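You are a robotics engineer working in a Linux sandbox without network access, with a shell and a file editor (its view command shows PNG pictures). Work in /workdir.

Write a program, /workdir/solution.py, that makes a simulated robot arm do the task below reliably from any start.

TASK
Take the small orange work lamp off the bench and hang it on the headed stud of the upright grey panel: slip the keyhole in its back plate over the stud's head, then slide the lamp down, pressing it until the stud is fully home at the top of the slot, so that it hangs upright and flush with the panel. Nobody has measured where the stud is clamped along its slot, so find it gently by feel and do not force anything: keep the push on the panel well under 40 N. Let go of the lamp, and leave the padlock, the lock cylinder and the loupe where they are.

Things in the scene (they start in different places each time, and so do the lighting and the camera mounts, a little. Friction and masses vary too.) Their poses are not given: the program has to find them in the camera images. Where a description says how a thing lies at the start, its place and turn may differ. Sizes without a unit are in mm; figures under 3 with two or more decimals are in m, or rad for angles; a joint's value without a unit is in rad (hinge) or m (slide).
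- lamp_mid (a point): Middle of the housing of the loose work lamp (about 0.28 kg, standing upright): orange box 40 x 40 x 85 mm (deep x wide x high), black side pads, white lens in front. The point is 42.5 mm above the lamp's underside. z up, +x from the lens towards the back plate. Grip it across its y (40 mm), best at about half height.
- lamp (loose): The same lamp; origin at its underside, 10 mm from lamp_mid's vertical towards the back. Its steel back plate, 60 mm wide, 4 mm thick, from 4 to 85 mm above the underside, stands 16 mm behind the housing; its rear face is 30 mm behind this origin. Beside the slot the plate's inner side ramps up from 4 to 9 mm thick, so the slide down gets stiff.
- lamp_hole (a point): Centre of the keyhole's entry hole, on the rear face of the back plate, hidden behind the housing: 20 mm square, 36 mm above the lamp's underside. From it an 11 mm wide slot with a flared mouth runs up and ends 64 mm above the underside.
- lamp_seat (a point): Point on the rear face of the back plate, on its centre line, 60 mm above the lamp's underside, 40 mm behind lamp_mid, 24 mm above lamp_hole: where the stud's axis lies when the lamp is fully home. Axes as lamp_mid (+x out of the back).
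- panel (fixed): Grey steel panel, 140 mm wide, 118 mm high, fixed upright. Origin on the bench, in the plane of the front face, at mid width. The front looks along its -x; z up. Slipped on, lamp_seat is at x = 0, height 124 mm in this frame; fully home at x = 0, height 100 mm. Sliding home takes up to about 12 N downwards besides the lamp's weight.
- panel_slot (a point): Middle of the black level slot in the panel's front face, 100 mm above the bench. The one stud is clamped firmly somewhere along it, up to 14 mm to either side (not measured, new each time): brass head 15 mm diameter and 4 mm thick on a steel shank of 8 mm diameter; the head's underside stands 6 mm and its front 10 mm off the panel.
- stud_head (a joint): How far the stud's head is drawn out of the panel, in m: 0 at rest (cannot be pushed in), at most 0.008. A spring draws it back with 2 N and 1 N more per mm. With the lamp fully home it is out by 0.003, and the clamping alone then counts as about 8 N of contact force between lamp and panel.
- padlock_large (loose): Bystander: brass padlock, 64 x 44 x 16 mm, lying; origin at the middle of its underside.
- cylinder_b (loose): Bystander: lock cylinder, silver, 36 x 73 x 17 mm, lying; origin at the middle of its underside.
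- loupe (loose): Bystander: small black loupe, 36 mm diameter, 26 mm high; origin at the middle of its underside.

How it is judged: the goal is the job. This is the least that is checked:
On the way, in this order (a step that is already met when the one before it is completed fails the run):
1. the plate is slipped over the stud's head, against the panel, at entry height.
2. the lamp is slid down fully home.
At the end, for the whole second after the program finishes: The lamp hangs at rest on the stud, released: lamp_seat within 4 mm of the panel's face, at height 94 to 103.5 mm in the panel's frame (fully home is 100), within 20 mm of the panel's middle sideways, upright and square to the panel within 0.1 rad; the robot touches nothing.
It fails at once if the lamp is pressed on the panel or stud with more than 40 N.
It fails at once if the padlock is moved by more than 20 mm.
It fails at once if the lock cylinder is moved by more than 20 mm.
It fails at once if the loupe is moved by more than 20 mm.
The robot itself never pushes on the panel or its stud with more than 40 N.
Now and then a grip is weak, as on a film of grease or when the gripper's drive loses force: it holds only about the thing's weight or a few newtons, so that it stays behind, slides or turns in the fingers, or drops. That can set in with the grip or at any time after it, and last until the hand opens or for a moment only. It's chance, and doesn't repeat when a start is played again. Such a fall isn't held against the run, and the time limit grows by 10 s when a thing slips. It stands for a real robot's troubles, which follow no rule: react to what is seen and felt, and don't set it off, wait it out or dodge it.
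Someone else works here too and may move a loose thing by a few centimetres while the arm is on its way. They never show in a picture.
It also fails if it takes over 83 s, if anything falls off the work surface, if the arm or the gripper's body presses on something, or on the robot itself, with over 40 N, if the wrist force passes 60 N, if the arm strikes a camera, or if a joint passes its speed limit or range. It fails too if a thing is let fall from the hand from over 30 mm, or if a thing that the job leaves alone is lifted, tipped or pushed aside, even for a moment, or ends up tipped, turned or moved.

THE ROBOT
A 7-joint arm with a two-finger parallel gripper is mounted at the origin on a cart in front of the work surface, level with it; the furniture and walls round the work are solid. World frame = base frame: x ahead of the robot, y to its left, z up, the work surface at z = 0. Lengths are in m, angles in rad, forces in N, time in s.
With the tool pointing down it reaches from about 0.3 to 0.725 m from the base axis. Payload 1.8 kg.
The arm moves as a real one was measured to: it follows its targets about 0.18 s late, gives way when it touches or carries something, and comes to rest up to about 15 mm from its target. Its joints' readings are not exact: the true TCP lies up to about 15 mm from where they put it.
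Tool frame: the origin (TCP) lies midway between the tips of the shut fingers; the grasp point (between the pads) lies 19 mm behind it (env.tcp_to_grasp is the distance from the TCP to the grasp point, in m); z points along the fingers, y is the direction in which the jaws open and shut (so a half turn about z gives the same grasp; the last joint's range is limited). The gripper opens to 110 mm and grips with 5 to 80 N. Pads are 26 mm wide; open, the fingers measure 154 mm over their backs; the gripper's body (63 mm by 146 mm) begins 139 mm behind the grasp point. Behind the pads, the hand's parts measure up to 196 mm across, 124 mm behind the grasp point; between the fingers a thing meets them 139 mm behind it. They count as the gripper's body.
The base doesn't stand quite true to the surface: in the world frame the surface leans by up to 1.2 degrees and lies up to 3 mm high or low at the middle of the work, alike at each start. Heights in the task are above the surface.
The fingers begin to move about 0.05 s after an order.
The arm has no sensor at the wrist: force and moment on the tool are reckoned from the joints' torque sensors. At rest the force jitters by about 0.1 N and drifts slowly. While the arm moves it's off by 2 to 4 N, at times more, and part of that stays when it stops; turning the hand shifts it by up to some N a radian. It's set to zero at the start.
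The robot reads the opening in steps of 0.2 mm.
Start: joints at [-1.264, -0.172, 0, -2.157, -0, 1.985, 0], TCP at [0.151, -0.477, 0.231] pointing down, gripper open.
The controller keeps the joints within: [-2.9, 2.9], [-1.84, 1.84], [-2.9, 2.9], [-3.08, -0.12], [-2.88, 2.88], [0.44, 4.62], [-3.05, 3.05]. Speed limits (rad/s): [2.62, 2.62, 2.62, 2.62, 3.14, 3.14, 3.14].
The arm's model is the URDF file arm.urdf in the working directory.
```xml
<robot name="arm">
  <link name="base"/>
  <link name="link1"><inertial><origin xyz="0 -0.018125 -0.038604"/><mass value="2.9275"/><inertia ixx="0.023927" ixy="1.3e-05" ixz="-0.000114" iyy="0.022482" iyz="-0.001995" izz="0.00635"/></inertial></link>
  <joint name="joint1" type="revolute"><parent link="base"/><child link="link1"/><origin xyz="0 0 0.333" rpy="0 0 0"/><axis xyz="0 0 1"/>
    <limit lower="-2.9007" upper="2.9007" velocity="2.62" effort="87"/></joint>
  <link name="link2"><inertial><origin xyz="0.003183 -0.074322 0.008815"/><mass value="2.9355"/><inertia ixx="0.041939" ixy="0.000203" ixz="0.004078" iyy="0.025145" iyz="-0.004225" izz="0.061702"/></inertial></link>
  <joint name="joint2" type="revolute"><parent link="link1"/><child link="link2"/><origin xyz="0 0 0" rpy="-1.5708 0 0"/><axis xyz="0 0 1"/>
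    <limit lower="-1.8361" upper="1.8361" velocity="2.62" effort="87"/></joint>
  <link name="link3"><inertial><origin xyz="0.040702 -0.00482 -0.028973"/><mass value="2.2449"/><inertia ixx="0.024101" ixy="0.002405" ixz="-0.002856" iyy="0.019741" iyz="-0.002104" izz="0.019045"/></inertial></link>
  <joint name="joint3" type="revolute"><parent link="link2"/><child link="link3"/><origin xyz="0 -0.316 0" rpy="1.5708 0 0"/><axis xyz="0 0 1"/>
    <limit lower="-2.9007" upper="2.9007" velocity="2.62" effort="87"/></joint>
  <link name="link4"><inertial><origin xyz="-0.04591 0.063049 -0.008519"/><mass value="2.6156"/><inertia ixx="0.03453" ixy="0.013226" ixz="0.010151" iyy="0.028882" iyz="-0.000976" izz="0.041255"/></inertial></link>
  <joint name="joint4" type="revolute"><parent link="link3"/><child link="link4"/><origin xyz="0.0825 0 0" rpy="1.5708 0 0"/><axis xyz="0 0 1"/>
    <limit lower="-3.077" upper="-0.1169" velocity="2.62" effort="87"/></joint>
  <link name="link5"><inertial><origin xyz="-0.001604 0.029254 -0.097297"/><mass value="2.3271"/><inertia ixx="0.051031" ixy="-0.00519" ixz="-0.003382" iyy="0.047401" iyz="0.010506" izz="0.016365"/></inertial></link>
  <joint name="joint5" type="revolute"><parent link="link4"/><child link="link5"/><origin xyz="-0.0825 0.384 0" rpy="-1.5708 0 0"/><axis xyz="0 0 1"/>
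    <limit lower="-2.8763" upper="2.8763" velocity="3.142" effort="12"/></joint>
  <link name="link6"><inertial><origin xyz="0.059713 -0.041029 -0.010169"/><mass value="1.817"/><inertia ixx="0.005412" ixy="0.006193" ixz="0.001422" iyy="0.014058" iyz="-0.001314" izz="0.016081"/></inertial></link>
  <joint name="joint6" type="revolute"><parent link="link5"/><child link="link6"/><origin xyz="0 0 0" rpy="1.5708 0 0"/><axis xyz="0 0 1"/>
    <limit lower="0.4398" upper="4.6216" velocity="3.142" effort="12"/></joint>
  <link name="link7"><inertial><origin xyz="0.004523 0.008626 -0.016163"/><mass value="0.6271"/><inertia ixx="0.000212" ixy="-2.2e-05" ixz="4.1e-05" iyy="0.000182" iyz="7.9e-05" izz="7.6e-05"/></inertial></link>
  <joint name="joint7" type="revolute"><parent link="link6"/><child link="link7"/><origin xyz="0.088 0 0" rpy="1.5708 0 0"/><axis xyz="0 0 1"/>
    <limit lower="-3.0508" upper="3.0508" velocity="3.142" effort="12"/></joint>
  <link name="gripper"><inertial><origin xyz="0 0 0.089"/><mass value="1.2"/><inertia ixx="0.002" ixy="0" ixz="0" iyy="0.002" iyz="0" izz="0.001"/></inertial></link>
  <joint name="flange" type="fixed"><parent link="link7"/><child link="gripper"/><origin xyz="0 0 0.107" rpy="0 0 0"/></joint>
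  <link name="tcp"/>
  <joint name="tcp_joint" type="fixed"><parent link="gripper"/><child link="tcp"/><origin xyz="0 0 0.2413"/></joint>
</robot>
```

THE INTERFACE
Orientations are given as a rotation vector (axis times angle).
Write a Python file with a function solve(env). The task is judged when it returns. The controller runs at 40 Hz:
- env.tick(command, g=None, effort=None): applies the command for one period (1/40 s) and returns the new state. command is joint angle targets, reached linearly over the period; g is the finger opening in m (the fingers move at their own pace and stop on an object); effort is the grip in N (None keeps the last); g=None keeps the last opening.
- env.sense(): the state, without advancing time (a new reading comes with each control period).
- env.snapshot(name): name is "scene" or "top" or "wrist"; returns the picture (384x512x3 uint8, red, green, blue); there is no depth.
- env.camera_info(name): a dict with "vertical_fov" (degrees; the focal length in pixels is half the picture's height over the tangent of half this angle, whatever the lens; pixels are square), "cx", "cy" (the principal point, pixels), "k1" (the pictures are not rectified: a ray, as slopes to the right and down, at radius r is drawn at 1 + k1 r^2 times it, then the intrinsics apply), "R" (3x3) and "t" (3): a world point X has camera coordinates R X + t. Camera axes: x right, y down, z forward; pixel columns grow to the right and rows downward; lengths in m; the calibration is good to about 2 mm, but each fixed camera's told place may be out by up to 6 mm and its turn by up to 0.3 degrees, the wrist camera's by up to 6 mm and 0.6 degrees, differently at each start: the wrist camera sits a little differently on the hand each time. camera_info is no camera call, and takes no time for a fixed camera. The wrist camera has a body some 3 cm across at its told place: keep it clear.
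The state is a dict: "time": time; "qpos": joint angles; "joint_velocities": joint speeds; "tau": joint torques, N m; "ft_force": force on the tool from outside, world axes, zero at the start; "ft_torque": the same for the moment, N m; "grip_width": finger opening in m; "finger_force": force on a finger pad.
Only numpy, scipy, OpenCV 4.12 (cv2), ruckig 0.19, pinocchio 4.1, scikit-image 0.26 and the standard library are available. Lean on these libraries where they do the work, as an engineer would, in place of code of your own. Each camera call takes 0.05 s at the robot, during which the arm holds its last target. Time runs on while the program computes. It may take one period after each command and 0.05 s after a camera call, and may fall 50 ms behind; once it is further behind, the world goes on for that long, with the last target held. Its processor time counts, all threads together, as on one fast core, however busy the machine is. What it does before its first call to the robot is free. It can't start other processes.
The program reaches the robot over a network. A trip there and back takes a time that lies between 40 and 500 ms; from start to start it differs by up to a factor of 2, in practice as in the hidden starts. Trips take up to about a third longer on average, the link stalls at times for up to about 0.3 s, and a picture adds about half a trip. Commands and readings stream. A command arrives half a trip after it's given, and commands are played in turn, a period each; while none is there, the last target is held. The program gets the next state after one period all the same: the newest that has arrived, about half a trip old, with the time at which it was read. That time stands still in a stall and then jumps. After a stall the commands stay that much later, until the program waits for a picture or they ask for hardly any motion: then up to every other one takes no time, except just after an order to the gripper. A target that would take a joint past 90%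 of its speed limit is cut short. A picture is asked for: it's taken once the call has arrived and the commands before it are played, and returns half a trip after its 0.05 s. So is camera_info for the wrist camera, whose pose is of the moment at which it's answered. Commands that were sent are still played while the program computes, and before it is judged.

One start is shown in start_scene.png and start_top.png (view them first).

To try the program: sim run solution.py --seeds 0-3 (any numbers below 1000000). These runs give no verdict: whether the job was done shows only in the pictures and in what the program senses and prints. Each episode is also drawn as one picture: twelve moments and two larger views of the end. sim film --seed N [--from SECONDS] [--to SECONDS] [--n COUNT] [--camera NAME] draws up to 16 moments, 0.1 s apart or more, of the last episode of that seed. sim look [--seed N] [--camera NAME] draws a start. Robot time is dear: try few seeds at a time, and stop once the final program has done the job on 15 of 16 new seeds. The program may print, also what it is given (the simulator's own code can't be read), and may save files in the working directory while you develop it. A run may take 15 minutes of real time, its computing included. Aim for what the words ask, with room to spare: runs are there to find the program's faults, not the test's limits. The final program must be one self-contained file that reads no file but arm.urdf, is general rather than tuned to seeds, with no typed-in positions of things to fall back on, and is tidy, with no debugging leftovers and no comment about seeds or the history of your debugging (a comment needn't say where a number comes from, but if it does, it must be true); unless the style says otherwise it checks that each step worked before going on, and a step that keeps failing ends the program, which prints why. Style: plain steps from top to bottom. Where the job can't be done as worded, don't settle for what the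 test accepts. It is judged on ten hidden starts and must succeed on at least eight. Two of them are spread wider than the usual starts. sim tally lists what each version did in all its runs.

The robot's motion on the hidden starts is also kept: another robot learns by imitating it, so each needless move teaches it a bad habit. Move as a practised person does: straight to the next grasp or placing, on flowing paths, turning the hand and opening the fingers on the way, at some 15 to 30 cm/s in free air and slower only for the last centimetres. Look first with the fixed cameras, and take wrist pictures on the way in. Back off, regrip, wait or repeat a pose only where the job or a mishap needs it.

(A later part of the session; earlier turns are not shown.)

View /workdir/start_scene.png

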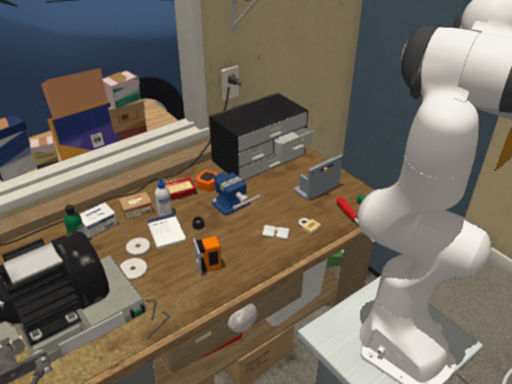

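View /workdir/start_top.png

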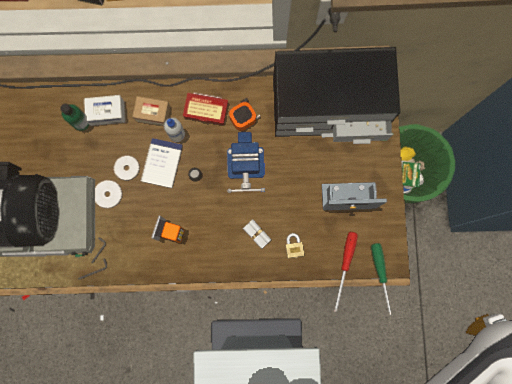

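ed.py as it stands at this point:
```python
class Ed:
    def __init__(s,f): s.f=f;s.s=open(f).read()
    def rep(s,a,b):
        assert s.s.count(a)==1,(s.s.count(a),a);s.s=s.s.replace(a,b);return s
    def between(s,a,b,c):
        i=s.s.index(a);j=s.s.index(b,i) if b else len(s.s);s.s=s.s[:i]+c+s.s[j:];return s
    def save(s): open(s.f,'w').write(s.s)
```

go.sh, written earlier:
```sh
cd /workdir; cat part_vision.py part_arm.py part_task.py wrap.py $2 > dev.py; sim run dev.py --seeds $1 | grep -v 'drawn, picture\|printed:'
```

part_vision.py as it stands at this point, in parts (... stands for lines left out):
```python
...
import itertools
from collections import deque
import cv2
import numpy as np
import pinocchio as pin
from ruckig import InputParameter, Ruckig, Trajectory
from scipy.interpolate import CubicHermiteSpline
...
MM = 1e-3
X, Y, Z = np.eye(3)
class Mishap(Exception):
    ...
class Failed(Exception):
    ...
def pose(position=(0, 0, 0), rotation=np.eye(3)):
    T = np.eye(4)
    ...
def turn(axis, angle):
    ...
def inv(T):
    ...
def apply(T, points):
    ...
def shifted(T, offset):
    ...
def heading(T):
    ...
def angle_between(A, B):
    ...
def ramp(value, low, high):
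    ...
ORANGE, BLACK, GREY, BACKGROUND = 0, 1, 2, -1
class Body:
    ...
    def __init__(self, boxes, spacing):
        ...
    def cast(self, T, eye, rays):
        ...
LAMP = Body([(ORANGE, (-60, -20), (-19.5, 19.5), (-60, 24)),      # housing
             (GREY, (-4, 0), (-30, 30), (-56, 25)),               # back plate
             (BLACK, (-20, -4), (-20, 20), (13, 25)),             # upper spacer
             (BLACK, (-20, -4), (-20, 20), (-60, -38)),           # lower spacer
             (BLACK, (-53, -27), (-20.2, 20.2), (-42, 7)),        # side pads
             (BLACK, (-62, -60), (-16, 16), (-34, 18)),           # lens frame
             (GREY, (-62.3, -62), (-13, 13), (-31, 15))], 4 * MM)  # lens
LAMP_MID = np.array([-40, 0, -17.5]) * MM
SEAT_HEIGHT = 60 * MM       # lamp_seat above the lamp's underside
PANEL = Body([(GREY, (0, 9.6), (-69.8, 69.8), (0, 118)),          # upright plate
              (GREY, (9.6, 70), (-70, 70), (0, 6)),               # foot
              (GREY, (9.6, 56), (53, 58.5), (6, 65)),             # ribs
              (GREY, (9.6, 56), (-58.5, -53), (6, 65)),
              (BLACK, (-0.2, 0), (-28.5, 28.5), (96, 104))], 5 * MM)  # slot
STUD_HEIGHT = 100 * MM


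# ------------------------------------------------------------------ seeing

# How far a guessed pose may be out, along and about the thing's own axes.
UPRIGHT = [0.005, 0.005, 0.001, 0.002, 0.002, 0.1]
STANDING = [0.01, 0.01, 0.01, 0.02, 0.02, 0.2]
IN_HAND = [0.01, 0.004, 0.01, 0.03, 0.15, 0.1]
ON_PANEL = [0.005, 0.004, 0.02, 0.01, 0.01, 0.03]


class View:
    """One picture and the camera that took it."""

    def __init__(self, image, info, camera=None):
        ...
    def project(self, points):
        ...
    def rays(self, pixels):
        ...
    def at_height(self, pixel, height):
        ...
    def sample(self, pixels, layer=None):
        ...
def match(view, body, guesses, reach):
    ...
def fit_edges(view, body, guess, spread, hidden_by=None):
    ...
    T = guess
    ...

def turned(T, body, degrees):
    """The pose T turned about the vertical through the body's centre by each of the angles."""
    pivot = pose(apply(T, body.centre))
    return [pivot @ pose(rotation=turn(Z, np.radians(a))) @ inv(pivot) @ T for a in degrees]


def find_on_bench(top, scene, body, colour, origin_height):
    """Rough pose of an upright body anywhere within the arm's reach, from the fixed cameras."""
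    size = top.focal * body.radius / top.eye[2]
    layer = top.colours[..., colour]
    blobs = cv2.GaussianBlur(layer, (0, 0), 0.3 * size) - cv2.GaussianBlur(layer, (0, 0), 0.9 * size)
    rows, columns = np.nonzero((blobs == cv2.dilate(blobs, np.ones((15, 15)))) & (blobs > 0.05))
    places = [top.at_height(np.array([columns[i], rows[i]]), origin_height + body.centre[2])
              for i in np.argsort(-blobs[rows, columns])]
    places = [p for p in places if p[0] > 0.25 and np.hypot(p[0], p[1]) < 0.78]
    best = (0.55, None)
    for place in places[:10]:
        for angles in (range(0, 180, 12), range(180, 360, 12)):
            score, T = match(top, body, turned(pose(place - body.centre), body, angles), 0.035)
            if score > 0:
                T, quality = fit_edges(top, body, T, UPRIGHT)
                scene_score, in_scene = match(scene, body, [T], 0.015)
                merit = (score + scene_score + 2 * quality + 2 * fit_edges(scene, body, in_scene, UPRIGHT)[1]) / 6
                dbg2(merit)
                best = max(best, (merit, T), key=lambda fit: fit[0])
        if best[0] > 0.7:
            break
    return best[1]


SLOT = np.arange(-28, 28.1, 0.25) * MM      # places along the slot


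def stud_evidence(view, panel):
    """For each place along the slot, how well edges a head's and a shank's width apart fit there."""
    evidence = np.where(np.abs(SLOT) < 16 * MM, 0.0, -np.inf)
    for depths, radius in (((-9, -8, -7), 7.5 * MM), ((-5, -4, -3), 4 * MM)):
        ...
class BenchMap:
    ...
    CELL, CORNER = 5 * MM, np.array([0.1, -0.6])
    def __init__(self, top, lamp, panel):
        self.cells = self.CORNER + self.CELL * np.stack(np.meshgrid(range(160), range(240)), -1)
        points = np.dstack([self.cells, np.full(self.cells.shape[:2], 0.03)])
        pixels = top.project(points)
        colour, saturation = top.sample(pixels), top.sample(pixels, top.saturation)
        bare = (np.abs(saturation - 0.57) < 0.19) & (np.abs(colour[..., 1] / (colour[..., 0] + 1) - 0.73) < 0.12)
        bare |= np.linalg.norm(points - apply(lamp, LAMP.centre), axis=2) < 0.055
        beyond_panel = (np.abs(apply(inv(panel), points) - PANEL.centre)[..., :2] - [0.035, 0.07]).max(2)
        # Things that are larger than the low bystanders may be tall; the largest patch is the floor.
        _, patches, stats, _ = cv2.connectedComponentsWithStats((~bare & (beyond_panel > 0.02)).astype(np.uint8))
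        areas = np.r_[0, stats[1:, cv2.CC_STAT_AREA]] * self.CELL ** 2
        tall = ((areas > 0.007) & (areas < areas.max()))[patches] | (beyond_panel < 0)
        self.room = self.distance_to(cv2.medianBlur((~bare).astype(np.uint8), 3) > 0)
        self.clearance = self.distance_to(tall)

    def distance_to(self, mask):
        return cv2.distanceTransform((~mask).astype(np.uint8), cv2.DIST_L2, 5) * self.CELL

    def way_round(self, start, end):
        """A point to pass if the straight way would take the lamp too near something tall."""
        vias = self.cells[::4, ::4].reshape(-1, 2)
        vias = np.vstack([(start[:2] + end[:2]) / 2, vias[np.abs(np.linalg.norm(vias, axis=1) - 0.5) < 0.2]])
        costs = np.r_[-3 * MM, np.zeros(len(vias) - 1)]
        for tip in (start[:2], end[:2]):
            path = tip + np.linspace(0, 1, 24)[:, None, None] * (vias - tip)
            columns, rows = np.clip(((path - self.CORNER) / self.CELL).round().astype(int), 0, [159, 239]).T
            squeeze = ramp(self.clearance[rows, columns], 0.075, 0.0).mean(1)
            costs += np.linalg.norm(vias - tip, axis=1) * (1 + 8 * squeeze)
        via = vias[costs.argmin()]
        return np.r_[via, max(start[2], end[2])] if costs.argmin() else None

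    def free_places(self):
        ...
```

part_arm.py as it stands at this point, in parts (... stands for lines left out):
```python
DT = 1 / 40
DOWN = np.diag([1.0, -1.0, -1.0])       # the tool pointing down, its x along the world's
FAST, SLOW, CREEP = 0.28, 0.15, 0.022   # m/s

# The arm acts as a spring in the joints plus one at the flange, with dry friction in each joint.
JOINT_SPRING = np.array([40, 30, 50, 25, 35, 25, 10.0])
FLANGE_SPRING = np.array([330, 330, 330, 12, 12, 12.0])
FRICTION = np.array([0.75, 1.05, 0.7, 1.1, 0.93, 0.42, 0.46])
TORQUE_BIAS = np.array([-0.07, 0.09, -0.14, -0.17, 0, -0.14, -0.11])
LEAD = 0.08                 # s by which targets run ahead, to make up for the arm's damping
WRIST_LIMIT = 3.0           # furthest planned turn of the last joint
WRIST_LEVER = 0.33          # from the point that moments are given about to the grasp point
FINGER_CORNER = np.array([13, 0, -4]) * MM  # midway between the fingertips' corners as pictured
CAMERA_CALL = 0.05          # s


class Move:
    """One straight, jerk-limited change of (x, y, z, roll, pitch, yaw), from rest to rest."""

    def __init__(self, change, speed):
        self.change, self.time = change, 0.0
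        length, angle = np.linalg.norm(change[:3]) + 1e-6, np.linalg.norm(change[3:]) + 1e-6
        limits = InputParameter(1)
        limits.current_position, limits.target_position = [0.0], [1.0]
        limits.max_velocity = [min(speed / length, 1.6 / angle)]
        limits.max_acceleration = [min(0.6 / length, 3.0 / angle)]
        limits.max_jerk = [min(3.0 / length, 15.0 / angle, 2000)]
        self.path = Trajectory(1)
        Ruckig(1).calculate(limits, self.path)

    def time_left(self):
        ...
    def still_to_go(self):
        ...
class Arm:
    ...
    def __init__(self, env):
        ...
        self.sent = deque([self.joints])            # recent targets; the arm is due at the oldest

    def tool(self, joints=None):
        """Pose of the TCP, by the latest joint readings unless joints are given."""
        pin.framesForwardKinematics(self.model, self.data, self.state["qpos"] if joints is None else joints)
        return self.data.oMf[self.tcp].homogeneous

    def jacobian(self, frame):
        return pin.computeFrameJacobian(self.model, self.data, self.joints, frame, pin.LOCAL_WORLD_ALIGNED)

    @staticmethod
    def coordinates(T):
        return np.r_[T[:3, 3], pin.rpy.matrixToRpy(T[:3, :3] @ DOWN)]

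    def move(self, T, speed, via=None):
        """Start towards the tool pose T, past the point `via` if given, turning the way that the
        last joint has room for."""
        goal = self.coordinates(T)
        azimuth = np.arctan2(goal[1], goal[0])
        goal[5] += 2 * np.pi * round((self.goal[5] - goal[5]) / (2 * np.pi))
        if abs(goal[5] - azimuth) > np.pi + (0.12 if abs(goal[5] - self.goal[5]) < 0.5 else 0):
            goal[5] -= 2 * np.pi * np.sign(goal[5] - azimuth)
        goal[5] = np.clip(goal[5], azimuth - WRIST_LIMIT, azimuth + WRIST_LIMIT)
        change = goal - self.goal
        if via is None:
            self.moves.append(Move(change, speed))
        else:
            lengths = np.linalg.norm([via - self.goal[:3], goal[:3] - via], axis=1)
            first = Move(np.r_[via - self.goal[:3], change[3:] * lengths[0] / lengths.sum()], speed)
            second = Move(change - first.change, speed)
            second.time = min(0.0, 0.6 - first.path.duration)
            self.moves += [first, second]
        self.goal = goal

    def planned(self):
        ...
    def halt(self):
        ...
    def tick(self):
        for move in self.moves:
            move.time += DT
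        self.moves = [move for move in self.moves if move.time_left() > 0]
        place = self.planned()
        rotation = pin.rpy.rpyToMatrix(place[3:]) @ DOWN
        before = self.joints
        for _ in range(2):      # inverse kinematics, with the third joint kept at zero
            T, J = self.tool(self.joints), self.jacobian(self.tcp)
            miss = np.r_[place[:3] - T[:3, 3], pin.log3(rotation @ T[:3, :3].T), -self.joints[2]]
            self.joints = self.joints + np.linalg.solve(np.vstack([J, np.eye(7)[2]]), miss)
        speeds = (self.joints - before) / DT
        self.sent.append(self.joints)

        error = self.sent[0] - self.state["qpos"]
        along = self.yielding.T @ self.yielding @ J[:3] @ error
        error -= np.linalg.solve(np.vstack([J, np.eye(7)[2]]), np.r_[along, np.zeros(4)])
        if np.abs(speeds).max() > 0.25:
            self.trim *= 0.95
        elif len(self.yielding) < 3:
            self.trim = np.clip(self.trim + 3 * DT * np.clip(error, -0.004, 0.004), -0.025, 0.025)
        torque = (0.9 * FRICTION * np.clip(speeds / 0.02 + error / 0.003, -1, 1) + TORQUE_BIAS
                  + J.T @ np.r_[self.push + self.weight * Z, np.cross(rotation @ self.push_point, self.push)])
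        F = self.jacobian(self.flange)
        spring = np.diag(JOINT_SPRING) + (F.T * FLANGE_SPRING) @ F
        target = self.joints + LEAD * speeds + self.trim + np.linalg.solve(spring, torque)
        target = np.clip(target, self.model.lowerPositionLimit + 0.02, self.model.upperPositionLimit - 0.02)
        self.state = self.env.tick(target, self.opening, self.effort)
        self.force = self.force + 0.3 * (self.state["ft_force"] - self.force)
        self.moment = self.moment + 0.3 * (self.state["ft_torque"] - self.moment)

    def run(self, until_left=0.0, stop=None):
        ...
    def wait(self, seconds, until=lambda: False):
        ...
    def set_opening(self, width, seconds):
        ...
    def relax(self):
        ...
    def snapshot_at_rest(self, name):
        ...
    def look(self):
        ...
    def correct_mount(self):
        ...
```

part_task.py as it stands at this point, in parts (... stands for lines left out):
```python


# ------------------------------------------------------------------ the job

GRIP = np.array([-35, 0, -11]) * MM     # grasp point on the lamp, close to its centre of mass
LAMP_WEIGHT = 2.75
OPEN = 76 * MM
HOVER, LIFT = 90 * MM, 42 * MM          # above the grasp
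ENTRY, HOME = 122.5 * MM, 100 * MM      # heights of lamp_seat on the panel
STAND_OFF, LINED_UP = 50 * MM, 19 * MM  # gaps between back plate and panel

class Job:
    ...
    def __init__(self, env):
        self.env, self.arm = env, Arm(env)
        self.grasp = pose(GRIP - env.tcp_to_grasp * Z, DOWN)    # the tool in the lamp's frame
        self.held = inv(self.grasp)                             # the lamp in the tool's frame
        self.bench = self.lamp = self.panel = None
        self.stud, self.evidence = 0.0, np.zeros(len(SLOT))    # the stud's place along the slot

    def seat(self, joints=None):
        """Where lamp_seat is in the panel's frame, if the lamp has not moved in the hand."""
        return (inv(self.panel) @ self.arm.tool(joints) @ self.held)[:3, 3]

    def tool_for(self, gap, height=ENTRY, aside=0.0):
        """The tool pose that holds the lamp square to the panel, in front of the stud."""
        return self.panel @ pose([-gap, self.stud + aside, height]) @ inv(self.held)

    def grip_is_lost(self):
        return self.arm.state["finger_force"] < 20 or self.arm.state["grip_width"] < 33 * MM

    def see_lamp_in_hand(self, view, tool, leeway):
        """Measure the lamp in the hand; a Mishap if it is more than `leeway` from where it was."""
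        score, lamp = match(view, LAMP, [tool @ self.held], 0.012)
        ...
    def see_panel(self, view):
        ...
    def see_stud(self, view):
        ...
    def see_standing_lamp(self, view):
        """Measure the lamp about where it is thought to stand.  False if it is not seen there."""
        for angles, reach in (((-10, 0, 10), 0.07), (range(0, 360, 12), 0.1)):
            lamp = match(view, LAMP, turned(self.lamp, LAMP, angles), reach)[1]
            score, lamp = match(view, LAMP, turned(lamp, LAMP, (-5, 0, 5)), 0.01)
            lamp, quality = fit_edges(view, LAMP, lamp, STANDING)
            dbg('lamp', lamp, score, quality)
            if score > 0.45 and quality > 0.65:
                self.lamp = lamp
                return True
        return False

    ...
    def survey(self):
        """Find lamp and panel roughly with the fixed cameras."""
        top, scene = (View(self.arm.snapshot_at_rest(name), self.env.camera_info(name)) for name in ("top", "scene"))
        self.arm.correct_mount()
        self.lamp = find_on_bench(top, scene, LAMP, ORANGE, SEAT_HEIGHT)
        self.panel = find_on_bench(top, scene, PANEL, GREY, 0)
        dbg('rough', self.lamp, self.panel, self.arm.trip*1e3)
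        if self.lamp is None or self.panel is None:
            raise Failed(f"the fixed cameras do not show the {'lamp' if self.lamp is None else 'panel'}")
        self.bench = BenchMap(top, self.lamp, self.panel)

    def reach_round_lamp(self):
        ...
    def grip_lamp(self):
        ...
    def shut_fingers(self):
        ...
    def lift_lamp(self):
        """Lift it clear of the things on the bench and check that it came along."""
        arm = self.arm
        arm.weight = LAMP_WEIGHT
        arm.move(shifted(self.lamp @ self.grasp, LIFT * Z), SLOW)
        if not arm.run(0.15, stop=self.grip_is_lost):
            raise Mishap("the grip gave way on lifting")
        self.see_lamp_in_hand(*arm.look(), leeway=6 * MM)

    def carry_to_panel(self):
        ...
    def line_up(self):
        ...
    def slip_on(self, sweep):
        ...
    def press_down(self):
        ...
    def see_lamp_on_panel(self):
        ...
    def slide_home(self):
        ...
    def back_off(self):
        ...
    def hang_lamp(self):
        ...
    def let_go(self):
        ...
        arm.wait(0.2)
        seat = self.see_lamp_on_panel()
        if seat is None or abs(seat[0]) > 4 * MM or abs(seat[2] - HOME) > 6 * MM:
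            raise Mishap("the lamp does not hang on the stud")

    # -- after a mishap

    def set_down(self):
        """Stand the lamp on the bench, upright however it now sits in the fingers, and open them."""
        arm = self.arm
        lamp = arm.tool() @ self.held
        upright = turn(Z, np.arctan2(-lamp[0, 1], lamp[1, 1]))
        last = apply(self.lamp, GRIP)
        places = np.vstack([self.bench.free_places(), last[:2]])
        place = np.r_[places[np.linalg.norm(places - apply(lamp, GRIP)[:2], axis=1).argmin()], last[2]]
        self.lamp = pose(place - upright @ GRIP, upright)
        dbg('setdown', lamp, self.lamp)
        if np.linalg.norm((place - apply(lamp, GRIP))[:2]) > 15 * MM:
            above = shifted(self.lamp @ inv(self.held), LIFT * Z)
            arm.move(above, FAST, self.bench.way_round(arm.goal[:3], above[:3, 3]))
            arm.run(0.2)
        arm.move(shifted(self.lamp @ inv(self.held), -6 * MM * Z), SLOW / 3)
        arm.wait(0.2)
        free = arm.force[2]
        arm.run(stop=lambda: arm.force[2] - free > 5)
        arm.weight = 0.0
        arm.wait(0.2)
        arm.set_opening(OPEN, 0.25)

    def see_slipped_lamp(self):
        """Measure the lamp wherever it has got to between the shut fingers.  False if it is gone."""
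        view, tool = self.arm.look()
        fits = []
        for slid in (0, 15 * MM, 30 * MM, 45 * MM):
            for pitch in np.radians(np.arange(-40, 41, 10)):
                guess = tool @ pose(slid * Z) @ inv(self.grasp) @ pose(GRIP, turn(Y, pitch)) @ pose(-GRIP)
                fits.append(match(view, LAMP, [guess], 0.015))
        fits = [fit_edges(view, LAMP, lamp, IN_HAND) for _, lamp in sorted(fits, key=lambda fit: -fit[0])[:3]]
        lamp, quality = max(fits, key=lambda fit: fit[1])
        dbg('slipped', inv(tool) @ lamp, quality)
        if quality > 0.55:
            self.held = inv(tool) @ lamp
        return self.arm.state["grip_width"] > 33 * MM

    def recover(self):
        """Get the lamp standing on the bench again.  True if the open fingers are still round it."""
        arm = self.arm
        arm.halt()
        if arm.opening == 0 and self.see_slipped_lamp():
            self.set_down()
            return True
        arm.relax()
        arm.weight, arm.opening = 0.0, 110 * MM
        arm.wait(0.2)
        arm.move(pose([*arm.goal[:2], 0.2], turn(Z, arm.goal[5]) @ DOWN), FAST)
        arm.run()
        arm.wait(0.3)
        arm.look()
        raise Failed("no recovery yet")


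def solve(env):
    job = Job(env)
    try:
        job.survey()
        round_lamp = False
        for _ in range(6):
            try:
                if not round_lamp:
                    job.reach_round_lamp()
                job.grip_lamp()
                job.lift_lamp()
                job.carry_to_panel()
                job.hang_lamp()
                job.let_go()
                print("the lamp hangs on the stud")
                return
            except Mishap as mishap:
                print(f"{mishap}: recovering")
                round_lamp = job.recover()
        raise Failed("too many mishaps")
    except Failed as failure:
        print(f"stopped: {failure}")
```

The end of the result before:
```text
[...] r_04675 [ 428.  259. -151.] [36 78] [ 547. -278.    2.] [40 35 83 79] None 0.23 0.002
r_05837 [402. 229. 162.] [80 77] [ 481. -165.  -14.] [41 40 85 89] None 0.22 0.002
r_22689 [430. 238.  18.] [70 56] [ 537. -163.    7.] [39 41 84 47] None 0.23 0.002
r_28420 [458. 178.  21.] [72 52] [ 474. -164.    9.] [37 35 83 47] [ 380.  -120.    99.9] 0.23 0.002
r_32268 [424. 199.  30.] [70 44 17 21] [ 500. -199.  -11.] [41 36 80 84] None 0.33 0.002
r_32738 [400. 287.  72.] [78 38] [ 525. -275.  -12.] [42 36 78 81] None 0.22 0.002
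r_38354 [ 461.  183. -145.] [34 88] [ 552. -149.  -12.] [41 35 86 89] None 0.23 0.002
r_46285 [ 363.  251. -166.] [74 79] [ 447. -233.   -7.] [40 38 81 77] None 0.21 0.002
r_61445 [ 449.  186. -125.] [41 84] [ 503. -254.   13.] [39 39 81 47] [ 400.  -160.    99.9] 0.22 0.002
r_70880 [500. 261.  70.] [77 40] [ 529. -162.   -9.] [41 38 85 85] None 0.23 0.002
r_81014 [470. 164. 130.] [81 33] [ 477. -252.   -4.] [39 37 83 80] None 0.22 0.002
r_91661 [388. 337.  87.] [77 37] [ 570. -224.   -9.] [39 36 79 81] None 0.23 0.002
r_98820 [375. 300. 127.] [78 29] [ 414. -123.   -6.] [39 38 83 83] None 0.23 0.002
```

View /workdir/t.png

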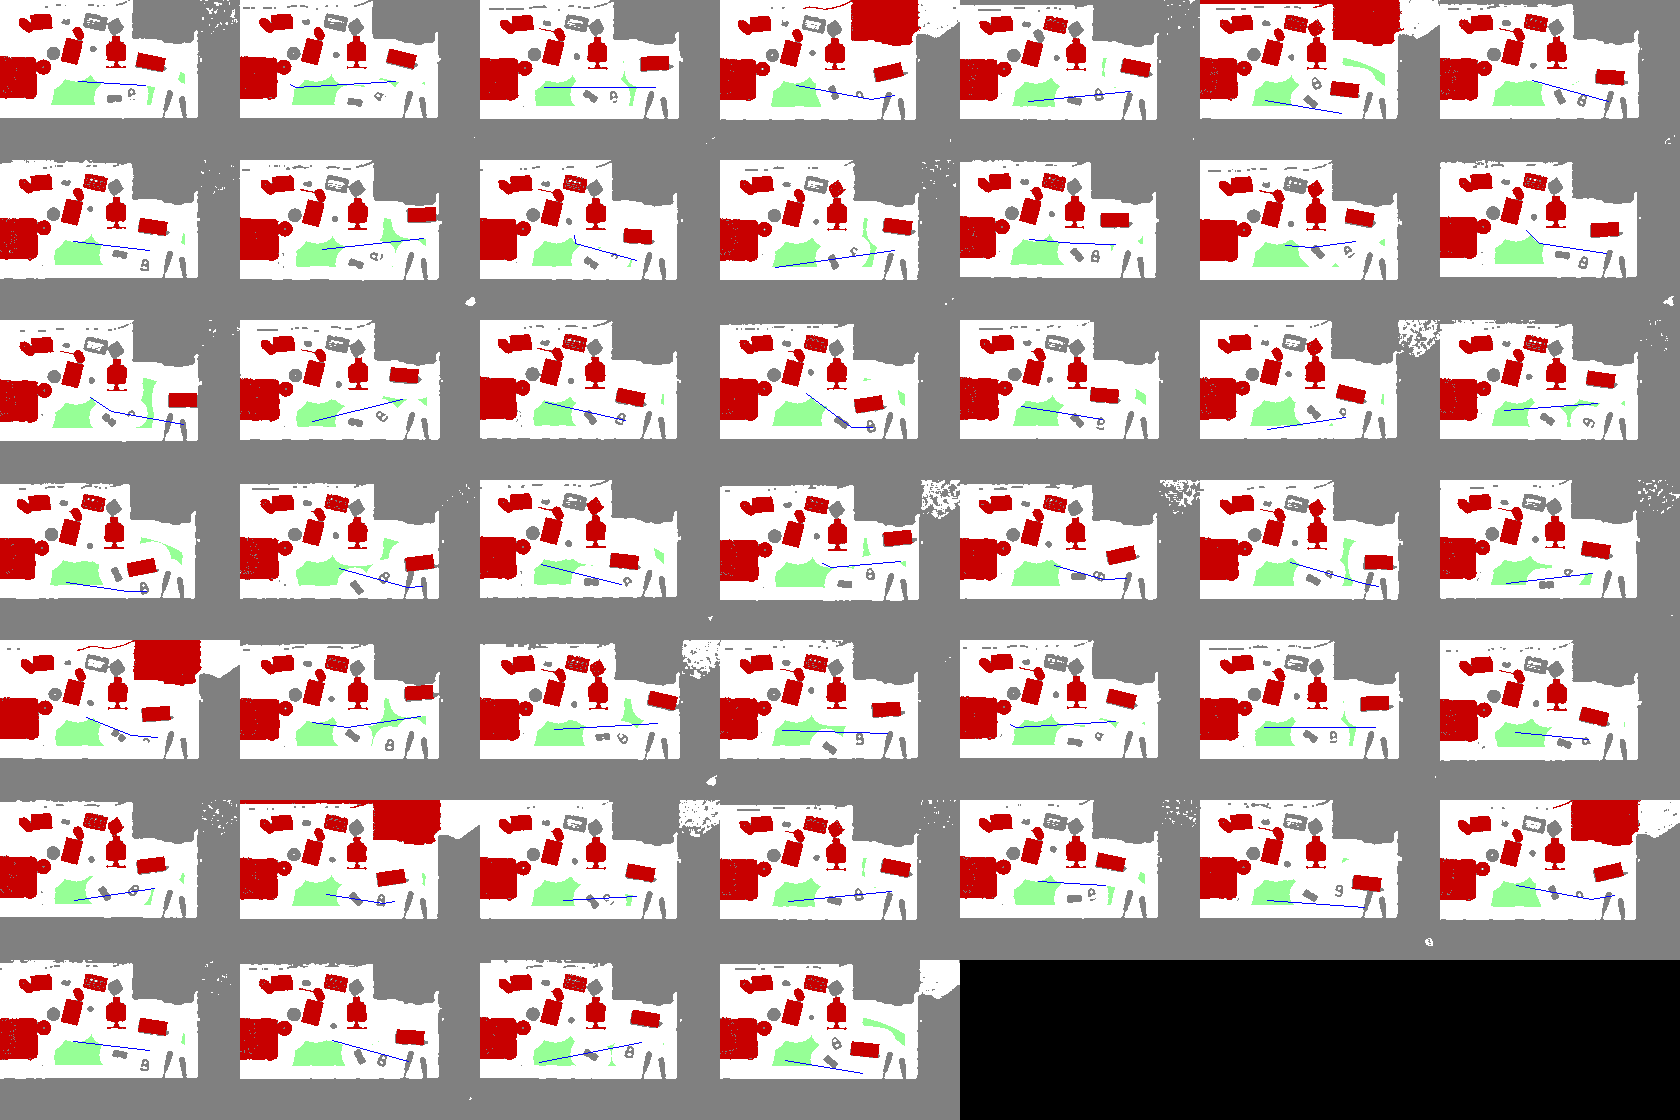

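```bash
cd /workdir; export OMP_NUM_THREADS=1 OPENBLAS_NUM_THREADS=1; python3 - <<'E'
from ed import Ed
e=Ed('part_vision.py')
e.rep("                dbg2(merit)\n","").rep("best = (0.55, None)","best = (0.47, None)")
e.between("def find_on_bench","    best = (0.47",'''def patches_of(view, colour, size, height):
    """Places within reach, at that height, where the picture has a patch of the colour and about
    the size; the clearest first."""
    size = view.focal * size / np.linalg.norm(view.at_height(view.centre, height) - view.eye)
    layer = view.colours[..., colour]
    blobs = cv2.GaussianBlur(layer, (0, 0), 0.3 * size) - cv2.GaussianBlur(layer, (0, 0), 0.9 * size)
    rows, columns = np.nonzero((blobs == cv2.dilate(blobs, np.ones((15, 15)))) & (blobs > 0.04))
    places = [view.at_height(np.array([columns[i], rows[i]]), height) for i in np.argsort(-blobs[rows, columns])]
    return [p for p in places if p[0] > 0.25 and np.hypot(p[0], p[1]) < 0.78]


def find_on_bench(top, scene, body, colour, origin_height):
    """Rough pose of an upright body anywhere within the arm's reach, from the fixed cameras."""
''')
e.rep("for place in places[:10]:","for place in patches_of(top, colour, body.radius, origin_height + body.centre[2])[:10]:")
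e.rep('''SLOT = np.arange''','''def find_fallen_lamp(view, places, bench_height):
    """Pose of the lamp, standing or lying on any side, about one of the places; or None."""
    on_side = [turn(X, side * np.pi / 2) @ turn(Z, side * np.radians(-10)) for side in (-1, 1)]
    best = (0.68, None)
    for place, rest in itertools.product(places, [np.eye(3), turn(Y, np.pi / 2), turn(Y, -np.pi / 2), *on_side]):
        T = pose([*(place - rest @ LAMP.centre)[:2], bench_height - (LAMP.edge_points @ rest[2]).min()], rest)
        for angles in (range(0, 180, 15), range(180, 360, 15)):
            score, lamp = match(view, LAMP, turned(T, LAMP, angles), 0.05)
            if score > 0.2:
                score, lamp = match(view, LAMP, turned(lamp, LAMP, (-8, -4, 0, 4, 8)), 0.01)
                lamp, quality = fit_edges(view, LAMP, lamp, LYING)
                if score + quality > 1.1: dbg('  cand', lamp, score, quality)
                best = max(best, ((score + 2 * quality) / 3, lamp), key=lambda fit: fit[0])
    return best[1]


SLOT = np.arange''')
e.rep("IN_HAND = [","LYING = [0.01, 0.01, 0.01, 0.04, 0.04, 0.04]\nIN_HAND = [")
e.rep("        self.room = ","        tall |= ~bare & (np.linalg.norm(self.cells, axis=2) > 0.7)\n        self.room = ")
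e.between("    def way_round",'        """A point to pass','''    def clearance_at(self, points):
        index = np.clip(((points[..., :2] - self.CORNER) / self.CELL).round().astype(int), 0, [159, 239])
        return self.clearance[index[..., 1], index[..., 0]]

    def way_round(self, start, end):
''')
e.between("            columns, rows = np.clip","            costs +=","            squeeze = ramp(self.clearance_at(path), 0.075, 0.0).mean(0)\n")
e.save()

e=Ed('part_arm.py')
e.between("    def move(self, T","        change = goal",'''    def goal_after(self, previous, T):
        """Coordinates of T, turned from `previous` the way that the last joint has room for."""
        goal = self.coordinates(T)
        azimuth = np.arctan2(goal[1], goal[0])
        goal[5] += 2 * np.pi * round((previous[5] - goal[5]) / (2 * np.pi))
        if abs(goal[5] - azimuth) > np.pi + (0.12 if abs(goal[5] - previous[5]) < 0.5 else 0):
            goal[5] -= 2 * np.pi * np.sign(goal[5] - azimuth)
        goal[5] = np.clip(goal[5], azimuth - WRIST_LIMIT, azimuth + WRIST_LIMIT)
        return goal

    def joints_for(self, place, joints):
        """Inverse kinematics from nearby joints, with the third joint kept at zero."""
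        rotation = pin.rpy.rpyToMatrix(place[3:]) @ DOWN
        for _ in range(2):
            T = self.tool(joints)
            miss = np.r_[place[:3] - T[:3, 3], pin.log3(rotation @ T[:3, :3].T), -joints[2]]
            joints = joints + np.linalg.solve(np.vstack([self.jacobian(joints, self.tcp), THIRD_JOINT]), miss)
        return joints

    def joint_travel(self, poses):
        """How far the joints would turn to pass through the poses; infinite if they cannot."""
        goal, joints, travel = self.goal, self.joints, 0.0
        for T in poses:
            previous, goal = goal, self.goal_after(goal, T)
            if angle_between(T, pose(rotation=pin.rpy.rpyToMatrix(goal[3:]) @ DOWN)) > 0.01:
                return np.inf
            count = 2 + int(np.abs((goal - previous) * [30, 30, 30, 8, 8, 8]).max())
            for place in np.linspace(previous, goal, count)[1:]:
                before, joints = joints, self.joints_for(place, joints)
                margin = np.minimum(joints - self.model.lowerPositionLimit, self.model.upperPositionLimit - joints)
                if margin.min() < 0.04 or np.abs(joints - before).max() > 0.35:
                    return np.inf
                travel += np.linalg.norm(joints - before)
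        return travel

    def move(self, T, speed, via=None):
        """Start towards the tool pose T, past the point `via` if given."""
        goal = self.goal_after(self.goal, T)
''')
e.rep('''    def jacobian(self, frame):
        return pin.computeFrameJacobian(self.model, self.data, self.joints,''','''    def jacobian(self, joints, frame):
        return pin.computeFrameJacobian(self.model, self.data, joints,''')
e.between("        place = self.planned()\n        rotation","        self.sent.append",'''        before, self.joints = self.joints, self.joints_for(self.planned(), self.joints)
        speeds = (self.joints - before) / DT
        J, rotation = self.jacobian(self.joints, self.tcp), self.tool(self.joints)[:3, :3]
''')
e.rep("np.vstack([J, np.eye(7)[2]]), np.r_[along","np.vstack([J, THIRD_JOINT]), np.r_[along").rep("self.jacobian(self.flange)","self.jacobian(self.joints, self.flange)")
e.rep("WRIST_LIMIT = 3.0 ","THIRD_JOINT = np.eye(7)[2]\nWRIST_LIMIT = 3.0 ")
e.rep("def __init__(self, change, speed):","def __init__(self, change, speed):")
e.rep("min(speed / length, 1.6 / angle)","min(speed / length, (1.6 if abs(change[3:5]).max() < 0.3 else 0.8) / angle)")
e.save()

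e=Ed('part_task.py')
e.rep("np.array([-35, 0, -11])","np.array([-33, 0, -11])")
e.between("    def set_down",None,'''    def see_slipped_lamp(self):
        """Measure the lamp wherever it has got to between the shut fingers."""
        view, tool = self.arm.look()
        fits = []
        for slid, pitch in itertools.product(np.arange(0, 50, 12) * MM, np.radians(np.arange(-40, 41, 10))):
            guess = tool @ pose(slid * Z) @ inv(self.grasp) @ pose(GRIP, turn(Y, pitch)) @ pose(-GRIP)
            fits.append(match(view, LAMP, [guess], 0.015))
        fits = [fit_edges(view, LAMP, lamp, IN_HAND) for _, lamp in sorted(fits, key=lambda fit: -fit[0])[:4]]
        lamp, quality = max(fits, key=lambda fit: fit[1])
        dbg('slipped', inv(tool) @ lamp, quality)
        if quality > 0.55:
            self.held = inv(tool) @ lamp
        return quality > 0.55

    def nearest_free_place(self, point):
        """Where the grasp point of the standing lamp would be on bare bench, nearest to `point`."""
        places = np.vstack([self.bench.free_places(), self.stood[:2]])
        return np.r_[places[np.linalg.norm(places - point[:2], axis=1).argmin()], self.stood[2]]

    def lower_and_open(self, tool, opening):
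        """Go down to that tool pose, or until the lamp meets the bench, and let go."""
        arm = self.arm
        arm.move(shifted(tool, -8 * MM * Z), SLOW / 3)
        arm.wait(0.25)
        free = arm.force[2]
        arm.run(stop=lambda: arm.force[2] - free > 5)
        arm.weight = 0.0
        arm.wait(0.2)
        arm.set_opening(opening, 0.3)

    def set_down(self):
        """Stand the lamp on the bench from however it now sits in the fingers."""
        arm = self.arm
        lamp = arm.tool() @ self.held
        upright = turn(Z, np.arctan2(-lamp[0, 1], lamp[1, 1]))
        place = self.nearest_free_place(apply(lamp, GRIP))
        self.lamp = pose(place - upright @ GRIP, upright)
        pitch = np.arcsin(self.held[0, 2])
        tool = self.lamp @ pose(GRIP, turn(Y, pitch - np.clip(pitch, -0.35, 0.35))) @ pose(-GRIP) @ inv(self.held)
        dbg('setdown', lamp, self.lamp, tool)
        if np.linalg.norm((place - apply(lamp, GRIP))[:2]) > 15 * MM:
            above = shifted(tool, 1.2 * LIFT * Z)
            arm.move(above, FAST, self.bench.way_round(arm.goal[:3], above[:3, 3]))
            if not arm.run(0.2, stop=self.hand_is_empty):
                raise Mishap("the lamp has dropped")
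        self.lower_and_open(tool, OPEN)

    def look_for_lamp(self):
        """Rise and search the bench below the hand, then wherever the scene camera shows orange."""
        arm, bench_height = self.arm, self.stood[2] - GRIP[2] - SEAT_HEIGHT
        spots = [arm.tool()[:3, 3] + 0.02 * arm.tool()[:3, 0]]
        arm.move(shifted(arm.tool(), max(0.15 - arm.tool()[2, 3], 0) * Z), SLOW)
        arm.run(0.4)
        for attempt in range(4):
            if attempt == 1:
                scene = View(self.env.snapshot("scene"), self.env.camera_info("scene"))
                spots += sorted(patches_of(scene, ORANGE, 0.04, 0.03), key=lambda p: np.linalg.norm(p - spots[0]))
            if attempt >= len(spots):
                break
            facing = turn(Z, arm.goal[5] if attempt == 0 else np.arctan2(spots[attempt][1], spots[attempt][0]))
            arm.move(pose([*(spots[attempt] - 0.04 * facing[:, 0])[:2], 0.2], facing @ DOWN), FAST)
            arm.run()
            arm.wait(0.2)
            view = arm.look()[0]
            lamp = find_fallen_lamp(view, [spots[attempt], *patches_of(view, ORANGE, 0.04, 0.04)[:3]], bench_height)
            dbg('search', lamp)
            if lamp is not None:
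                self.lamp = lamp
                return
        raise Failed("the lamp is nowhere to be seen standing or lying on the bench")

    def plan_standing_up(self):
        """Tool poses for taking the lying lamp with a leaning hand and for standing it on the
        bench with the hand leaning the other way, and the opening that this needs."""
        arm, up = self.arm, self.lamp[2, :3]
        if abs(up[1]) > abs(up[0]):     # on a side: across lens and back plate
            point, jaws, width = np.array([-31, 11 * np.sign(up[1]), -12]) * MM, X, 62 * MM
        elif up[0] > 0:                 # on its lens: across the back plate
            point, jaws, width = np.array([-10, 0, -12]) * MM, Y, 60 * MM
        else:                           # on its back: across the housing
            point, jaws, width = np.array([-40, 0, -12]) * MM, Y, 40 * MM
        outwards = np.cross(jaws, Z) * np.sign(np.cross(jaws, Z) @ up)
        place = self.nearest_free_place(apply(self.lamp, point))
        bulk = np.array([*itertools.product((-32, 32), (-98, 98), [-143]), (90, 0, -220)]) * MM
        best = (np.inf, None, None)
        for lean, side, angle in itertools.product(np.radians([45, 35, 55, 25]), (-1, 1), range(0, 360, 30)):
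            fingers = -np.cos(lean) * outwards - np.sin(lean) * Z
            grasp = pose(point + self.env.tcp_to_grasp * fingers,
                         np.column_stack([np.cross(side * jaws, fingers), side * jaws, fingers]))
            upright = turn(Z, np.radians(angle))
            take, put = self.lamp @ grasp, pose(place - upright @ GRIP, upright) @ grasp
            corners = np.vstack([apply(take, bulk), apply(put, bulk)])
            if np.any((corners[:, 2] < 0.135) & (self.bench.clearance_at(corners) < 0.03)):
                continue
            travel = arm.joint_travel([shifted(take, HOVER * Z), take, shifted(take, 0.11 * Z),
                                       shifted(put, 0.07 * Z), put, shifted(put, 0.12 * Z)])
            best = min(best, (travel, take, put), key=lambda plan: plan[0])
        dbg('plan', *best)
        if best[1] is None:
            raise Failed("the lamp has fallen over where the hand cannot stand it up")
        return best[1], best[2], width + 28 * MM

    def stand_lamp_up(self):
        arm = self.arm
        take, put, arm.opening = self.plan_standing_up()
        opening, grasp = arm.opening, inv(self.lamp) @ take
        arm.move(shifted(take, HOVER * Z), FAST)
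        arm.run()
        view = arm.look()[0]
        lamp, quality = fit_edges(view, LAMP, match(view, LAMP, [self.lamp], 0.02)[1], LYING)
        dbg('lying', lamp, quality)
        if quality > 0.7:
            take = lamp @ grasp
        arm.move(take, SLOW / 2)
        arm.wait(0.2)
        free = arm.force[2]
        if not arm.run(stop=lambda: arm.force[2] - free > 8):
            raise Mishap("a finger met something beside the fallen lamp")
        self.shut_fingers()
        arm.weight = LAMP_WEIGHT
        for tool, speed in ((shifted(take, 0.11 * Z), SLOW), (shifted(put, 0.07 * Z), FAST)):
            arm.move(tool, speed)
            arm.run(0.3)
        self.lower_and_open(put, opening)
        arm.move(shifted(put, 0.12 * Z), SLOW)
        arm.run(0.3)
        self.lamp = put @ inv(grasp)

    def recover(self):
        """Put right whatever went wrong, and return the step to go on with."""
        arm, force_had_gone = self.arm, self.grip_is_lost()
        arm.halt()
        if arm.opening == 0 and not self.hand_is_empty():
            seen = self.see_slipped_lamp()
            slip = self.grasp @ self.held
            slight = np.linalg.norm(apply(slip, GRIP) - GRIP) < 15 * MM and abs(slip[0, 2]) < 0.15
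            if seen and slight and force_had_gone and not self.grip_is_lost():
                lifted = apply(arm.tool() @ self.held, GRIP)[2] - self.stood[2] > 0.8 * LIFT
                return self.carry_to_panel if lifted else self.lift_lamp
            if not self.hand_is_empty():
                self.set_down()
                return self.grip_lamp
        arm.weight, arm.opening = 0.0, OPEN
        arm.relax()
        self.look_for_lamp()
        if self.lamp[2, 2] < 0.9:
            print("the lamp has fallen over: standing it up")
            self.stand_lamp_up()
        return self.reach_round_lamp


def solve(env):
    job = Job(env)
    steps = [job.reach_round_lamp, job.grip_lamp, job.lift_lamp, job.carry_to_panel, job.hang_lamp, job.let_go]
    try:
        job.survey()
        for attempt in range(7):
            try:
                first = steps.index(job.recover()) if attempt else 0
                for step in steps[first:]:
                    step()
                print("the lamp hangs on the stud")
                return
            except Mishap as mishap:
                print(mishap)
        raise Failed("too many mishaps")
    except Failed as failure:
        print(f"stopped: {failure}")
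''')
e.rep('''        return self.arm.state["finger_force"] < 20 or self.arm.state["grip_width"] < 33 * MM
''','''        return self.arm.state["finger_force"] < 20 or self.hand_is_empty()
''').rep('''    def grip_is_lost''','''    def hand_is_empty(self):
        return self.arm.state["grip_width"] < 33 * MM

    def grip_is_lost''')
e.rep("        self.bench = BenchMap(top, self.lamp, self.panel)\n","        self.bench, self.stood = BenchMap(top, self.lamp, self.panel), apply(self.lamp, GRIP)\n")
e.rep("self.bench = self.lamp = self.panel = None\n","self.bench = self.lamp = self.panel = None\n        self.stood = None                                       # grasp point where the lamp last stood\n")
e.rep("                self.lamp = lamp\n                return True","                self.lamp, self.stood = lamp, apply(lamp, GRIP)\n                return True")
e.rep("arm.move(shifted(self.lamp @ self.grasp, LIFT * Z), SLOW)","arm.move(shifted(self.lamp @ inv(self.held), LIFT * Z), SLOW)")
e.save()
E
cat > inj_drop.py <<'E'

# ---- fault injection: let the lamp go part-way through the carry
_carry=Job.carry_to_panel
def carry(self):
    if not hasattr(self,'did'):
        self.did=1;n=[0];t=self.env.tick;k=int(abs(self.lamp[0,3])*1e6)%45+20
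        def tick(q,g=None,e=None):
            n[0]+=1
            return t(q,0.046 if k<=n[0]<k+14 else g,e)
        self.env.tick=tick
    _carry(self)
Job.carry_to_panel=carry
E
bash go.sh 14-17 inj_drop.py | grep -v 'inhand\|panel \[\| on \['
```

```text
seed 14: ran (31.48 s, 1.33 s of it while the program computed)
  peaks (forces smoothed over 0.04 s; joint_speed as a share of its limit): {'wrist_N': 16.8, 'joint_speed': 0.38}
    key 07843
    0.00 rough [383.2 357.8  60.    0.    0.   94.3] [ 458.2 -297.9   -0.2   -0.     0.1   10.7] 77.73
    4.42 lamp [395.6 352.3  60.2   0.2   0.   94.5] 0.92 0.99
    5.67 lamp [395.1 350.9  60.4   0.1  -0.   94.2] 0.91 1.00
    6.24 closed [ 33.   -1.7 -27.8   0.1   0.    0.2] 79.83 37.71
    the grip gave way on the way to the panel
    8.62 slipped [ 41.6 -13.2  27.7  -3.3   5.2  -8.1] 0.89
    8.62 setdown [396.3 117.6  72.1  -3.7  -5.5  69.6] [381.7 140.9  60.4   0.   -0.   69.2] [375.8 100.   91.4   2.5   5.6  61.4]
    the lamp has dropped
    11.02   cand [387.6 149.9  63.1   0.3  -0.   96.3] 0.84 0.93
    11.02   cand [387.6 149.9  63.    0.3   0.   96.3] 0.85 0.92
    11.02 search [387.6 149.9  63.1   0.3  -0.   96.3]
    12.92 lamp [388.3 150.   60.4   0.2   0.3  96.6] 0.89 1.00
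    14.01 lamp [388.3 150.   61.7   0.1   0.2  96.3] 0.83 0.95
    14.59 closed [ 33.9  -0.7 -28.9   0.1  -0.    0.1] 79.95 37.71
    the lamp has slipped in the fingers
    17.78 slipped [ 35.   -0.2 -21.4   0.   -4.1  -0.2] 0.90
    17.78 setdown [ 407.7 -309.1  114.6   -0.5    3.8   11. ] [ 432.4 -153.7   61.9    0.    -0.    11. ] [ 399.6 -160.1   38.    -0.    -4.1   10.8]
    20.93 lamp [ 434.6 -154.1   63.5   -0.5    0.1   10.9] 0.85 0.98
    21.77 closed [ 31.9   1.8 -30.5  -0.1  -0.2   0.4] 74.35 37.50
    23.86 stud 4.00 3.95
    24.75 stud 3.75 7.92
    25.05 lined [-17.6   4.4 121.5]
    26.15 touch [ -0.3   5.  122.7] 1.36
    28.08 pressed [-0.8  5.2 97.4] 16.01 17.61 True
    the lamp hangs on the stud
seed 15: ran (24.12 s, 1.39 s of it while the program computed)
  peaks (forces smoothed over 0.04 s; joint_speed as a share of its limit): {'wrist_N': 16.4, 'joint_speed': 0.3}
    key 59855
    0.00 rough [535.4 219.9  60.   -0.    0.   21. ] [ 566.5 -270.7   -0.2   -0.     0.   -12.7] 61.13
    4.26 lamp [545.4 215.5  57.8   0.9   0.3  23.2] 0.80 0.82
    5.43 lamp [544.6 214.1  60.7  -0.1   0.5  22.8] 0.94 0.94
    6.06 closed [ 32.3   1.4 -27.   -0.2  -0.1   0.3] 81.14 37.71
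    the grip gave way on the way to the panel
    8.92 slipped [31.3  0.1 -0.9 -0.2 -0.8 -0.7] 0.90
    8.92 setdown [505.  -92.6 100.9  -0.3   0.1   0.4] [523.  -94.8  61.    0.   -0.    0.4] [491.8 -94.5  59.6   0.2  -0.8  -0.3]
    the lamp has dropped
    11.52   cand [513.8 -78.9  62.4  -0.4   0.7  12. ] 0.82 0.95
    11.52   cand [513.5 -79.8  59.8  -0.1   0.8  10.3] 0.48 0.84
    11.52   cand [513.8 -78.9  62.5  -0.4   0.7  12. ] 0.81 0.96
    11.52   cand [513.1 -80.2  57.    0.4   1.    9.1] 0.48 0.77
    11.52 search [513.8 -78.9  62.5  -0.4   0.7  12. ]
    13.22 lamp [514.5 -77.9  60.8  -0.5   0.7  13. ] 0.84 0.93
    14.29 lamp [514.7 -77.9  63.5  -0.7   0.7  12.5] 0.87 0.96
    14.89 closed [ 32.1  -1.4 -26.7   0.1  -0.3   0.1] 79.95 37.71
    16.83 stud 3.50 1.52
    17.77 stud 2.00 4.63
    18.07 lined [-19.    2.1 121.5]
    19.17 touch [ -1.1   2.1 121.2] 1.46
    20.84 pressed [-1.6  3.1 97.7] 16.23 16.18 True
    the lamp hangs on the stud
seed 16: ran (22.8 s, 4.22 s of it while the program computed)
  peaks (forces smoothed over 0.04 s; joint_speed as a share of its limit): {'wrist_N': 13.37, 'joint_speed': 0.37}; upsets: ['lamp was moved 20 mm at 3.6 s']
    key 78373
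    0.00 rough [425.4 301.3  59.9  -0.   -0.  -43.7] [ 560.  -204.1   -0.2   -0.     0.1   -4.4] 72.20
    4.50 lamp [457.1 304.1  60.1  -0.   -0.2 -44.2] 0.66 0.82
    5.89 lamp [455.8 303.1  60.7  -0.   -0.2 -44.4] 0.78 0.99
    6.47 closed [ 32.4   1.  -27.9  -0.    0.1   0.1] 79.96 37.71
    the grip gave way on the way to the panel
    9.47 slipped [ 33.4 -10.6  30.3   1.8  -0.1  -9.7] 0.35
    9.47 setdown [500.  -97.  126.6  -0.3  -0.9 -14.5] [511.9 -98.3  60.6   0.    0.  -14.5] [480.8 -90.1  32.9   0.2  -0.1 -14.2]
    11.42 lamp [510.3 -96.3  54.5  -0.1  -0.8  -7.2] 0.02 0.45
    11.42 lamp [512.9 -92.   63.6  -0.2  -0.2  -7.2] 0.03 0.33
    the lamp is not between the fingers
    13.78 search None
    16.02 search None
    18.16 search None
    20.55   cand [ 502.6 -126.1   21.8   90.5    1.    -4.7] 0.49 0.62
    20.55 search None
    stopped: the lamp is nowhere to be seen standing or lying on the bench
seed 17: ran (37.94 s, 1.42 s of it while the program computed)
  peaks (forces smoothed over 0.04 s; joint_speed as a share of its limit): {'wrist_N': 16.92, 'joint_speed': 0.52}
    key 89193
    0.00 rough [445.8 107.3  59.9   0.   -0.  -48.3] [ 542.9 -311.7   -0.2   -0.     0.1   -3.6] 77.73
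    3.81 lamp [458.7 104.5  60.5  -0.5  -0.4 -48. ] 0.84 0.94
    5.03 lamp [457.9 104.   61.9  -0.5  -0.6 -47.6] 0.89 0.98
    5.60 closed [ 32.1   0.6 -28.6   0.    0.   -0. ] 79.28 37.71
    the grip gave way on the way to the panel
    7.79 slipped [39.3  0.6  2.   0.1 -8.6  2.8] 0.99
    7.79 setdown [482.1 -55.3  84.7  -0.2   7.4 -35.6] [ 516.9 -114.2   61.5    0.     0.   -35.5] [484.2 -92.5  57.5  -0.5  -8.6 -32.7]
    the lamp has dropped
    10.22   cand [493.7 -68.2  12.8  -6.9  86.8  26.3] 0.53 0.86
    10.22   cand [493.7 -68.2  13.   -6.5  86.8  26.7] 0.55 0.86
    10.22   cand [464.6 -87.5   6.6 164.2  87.4  17.3] 0.35 0.77
    10.22 search [493.7 -68.2  13.   -6.5  86.8  26.7]
    the lamp has fallen over: standing it up
    10.22 plan 5.79 [475.8 -79.7  34.7  -0.4  21.8  33. ] [ 495.1  -86.2   41.5 -180.   -65.    60. ]
    13.30 lying [492.1 -71.3   5.9 -72.8  88.8 -39.6] 0.88
    24.06 lamp [515.4 -70.3  61.8  -0.6   0.7  59.7] 0.88 0.99
    25.23 lamp [514.5 -69.1  62.6  -0.7   0.8  59.8] 0.92 1.00
    25.82 closed [ 32.3  -1.6 -27.6   0.1  -0.1   0.1] 79.85 37.71
    the grip gave way on lifting
    26.22 slipped [ 32.1   0.2 -26.4   0.   -0.2   0.4] 0.99
    26.22 setdown [515.9 -70.1  65.1  -0.9   0.9  59.5] [516.7 -71.6  63.    0.   -0.   59.5] [500.5 -99.2  36.5  -0.   -0.2  59.9]
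    27.52 lamp [516.6 -70.5  62.2  -0.5   0.7  59.1] 0.88 0.98
    28.20 closed [ 32.9  -0.9 -30.4  -0.1  -0.2   0.1] 80.01 37.28
    30.73 stud -8.25 7.16
    31.71 stud -8.00 13.42
    31.75 lined [-18.7  -7.4 123.4]
    32.86 touch [ -0.9  -7.  121.5] 2.43
    34.58 pressed [-1.5 -6.7 97.5] 16.00 16.23 True
    the lamp hangs on the stud
4 run
```

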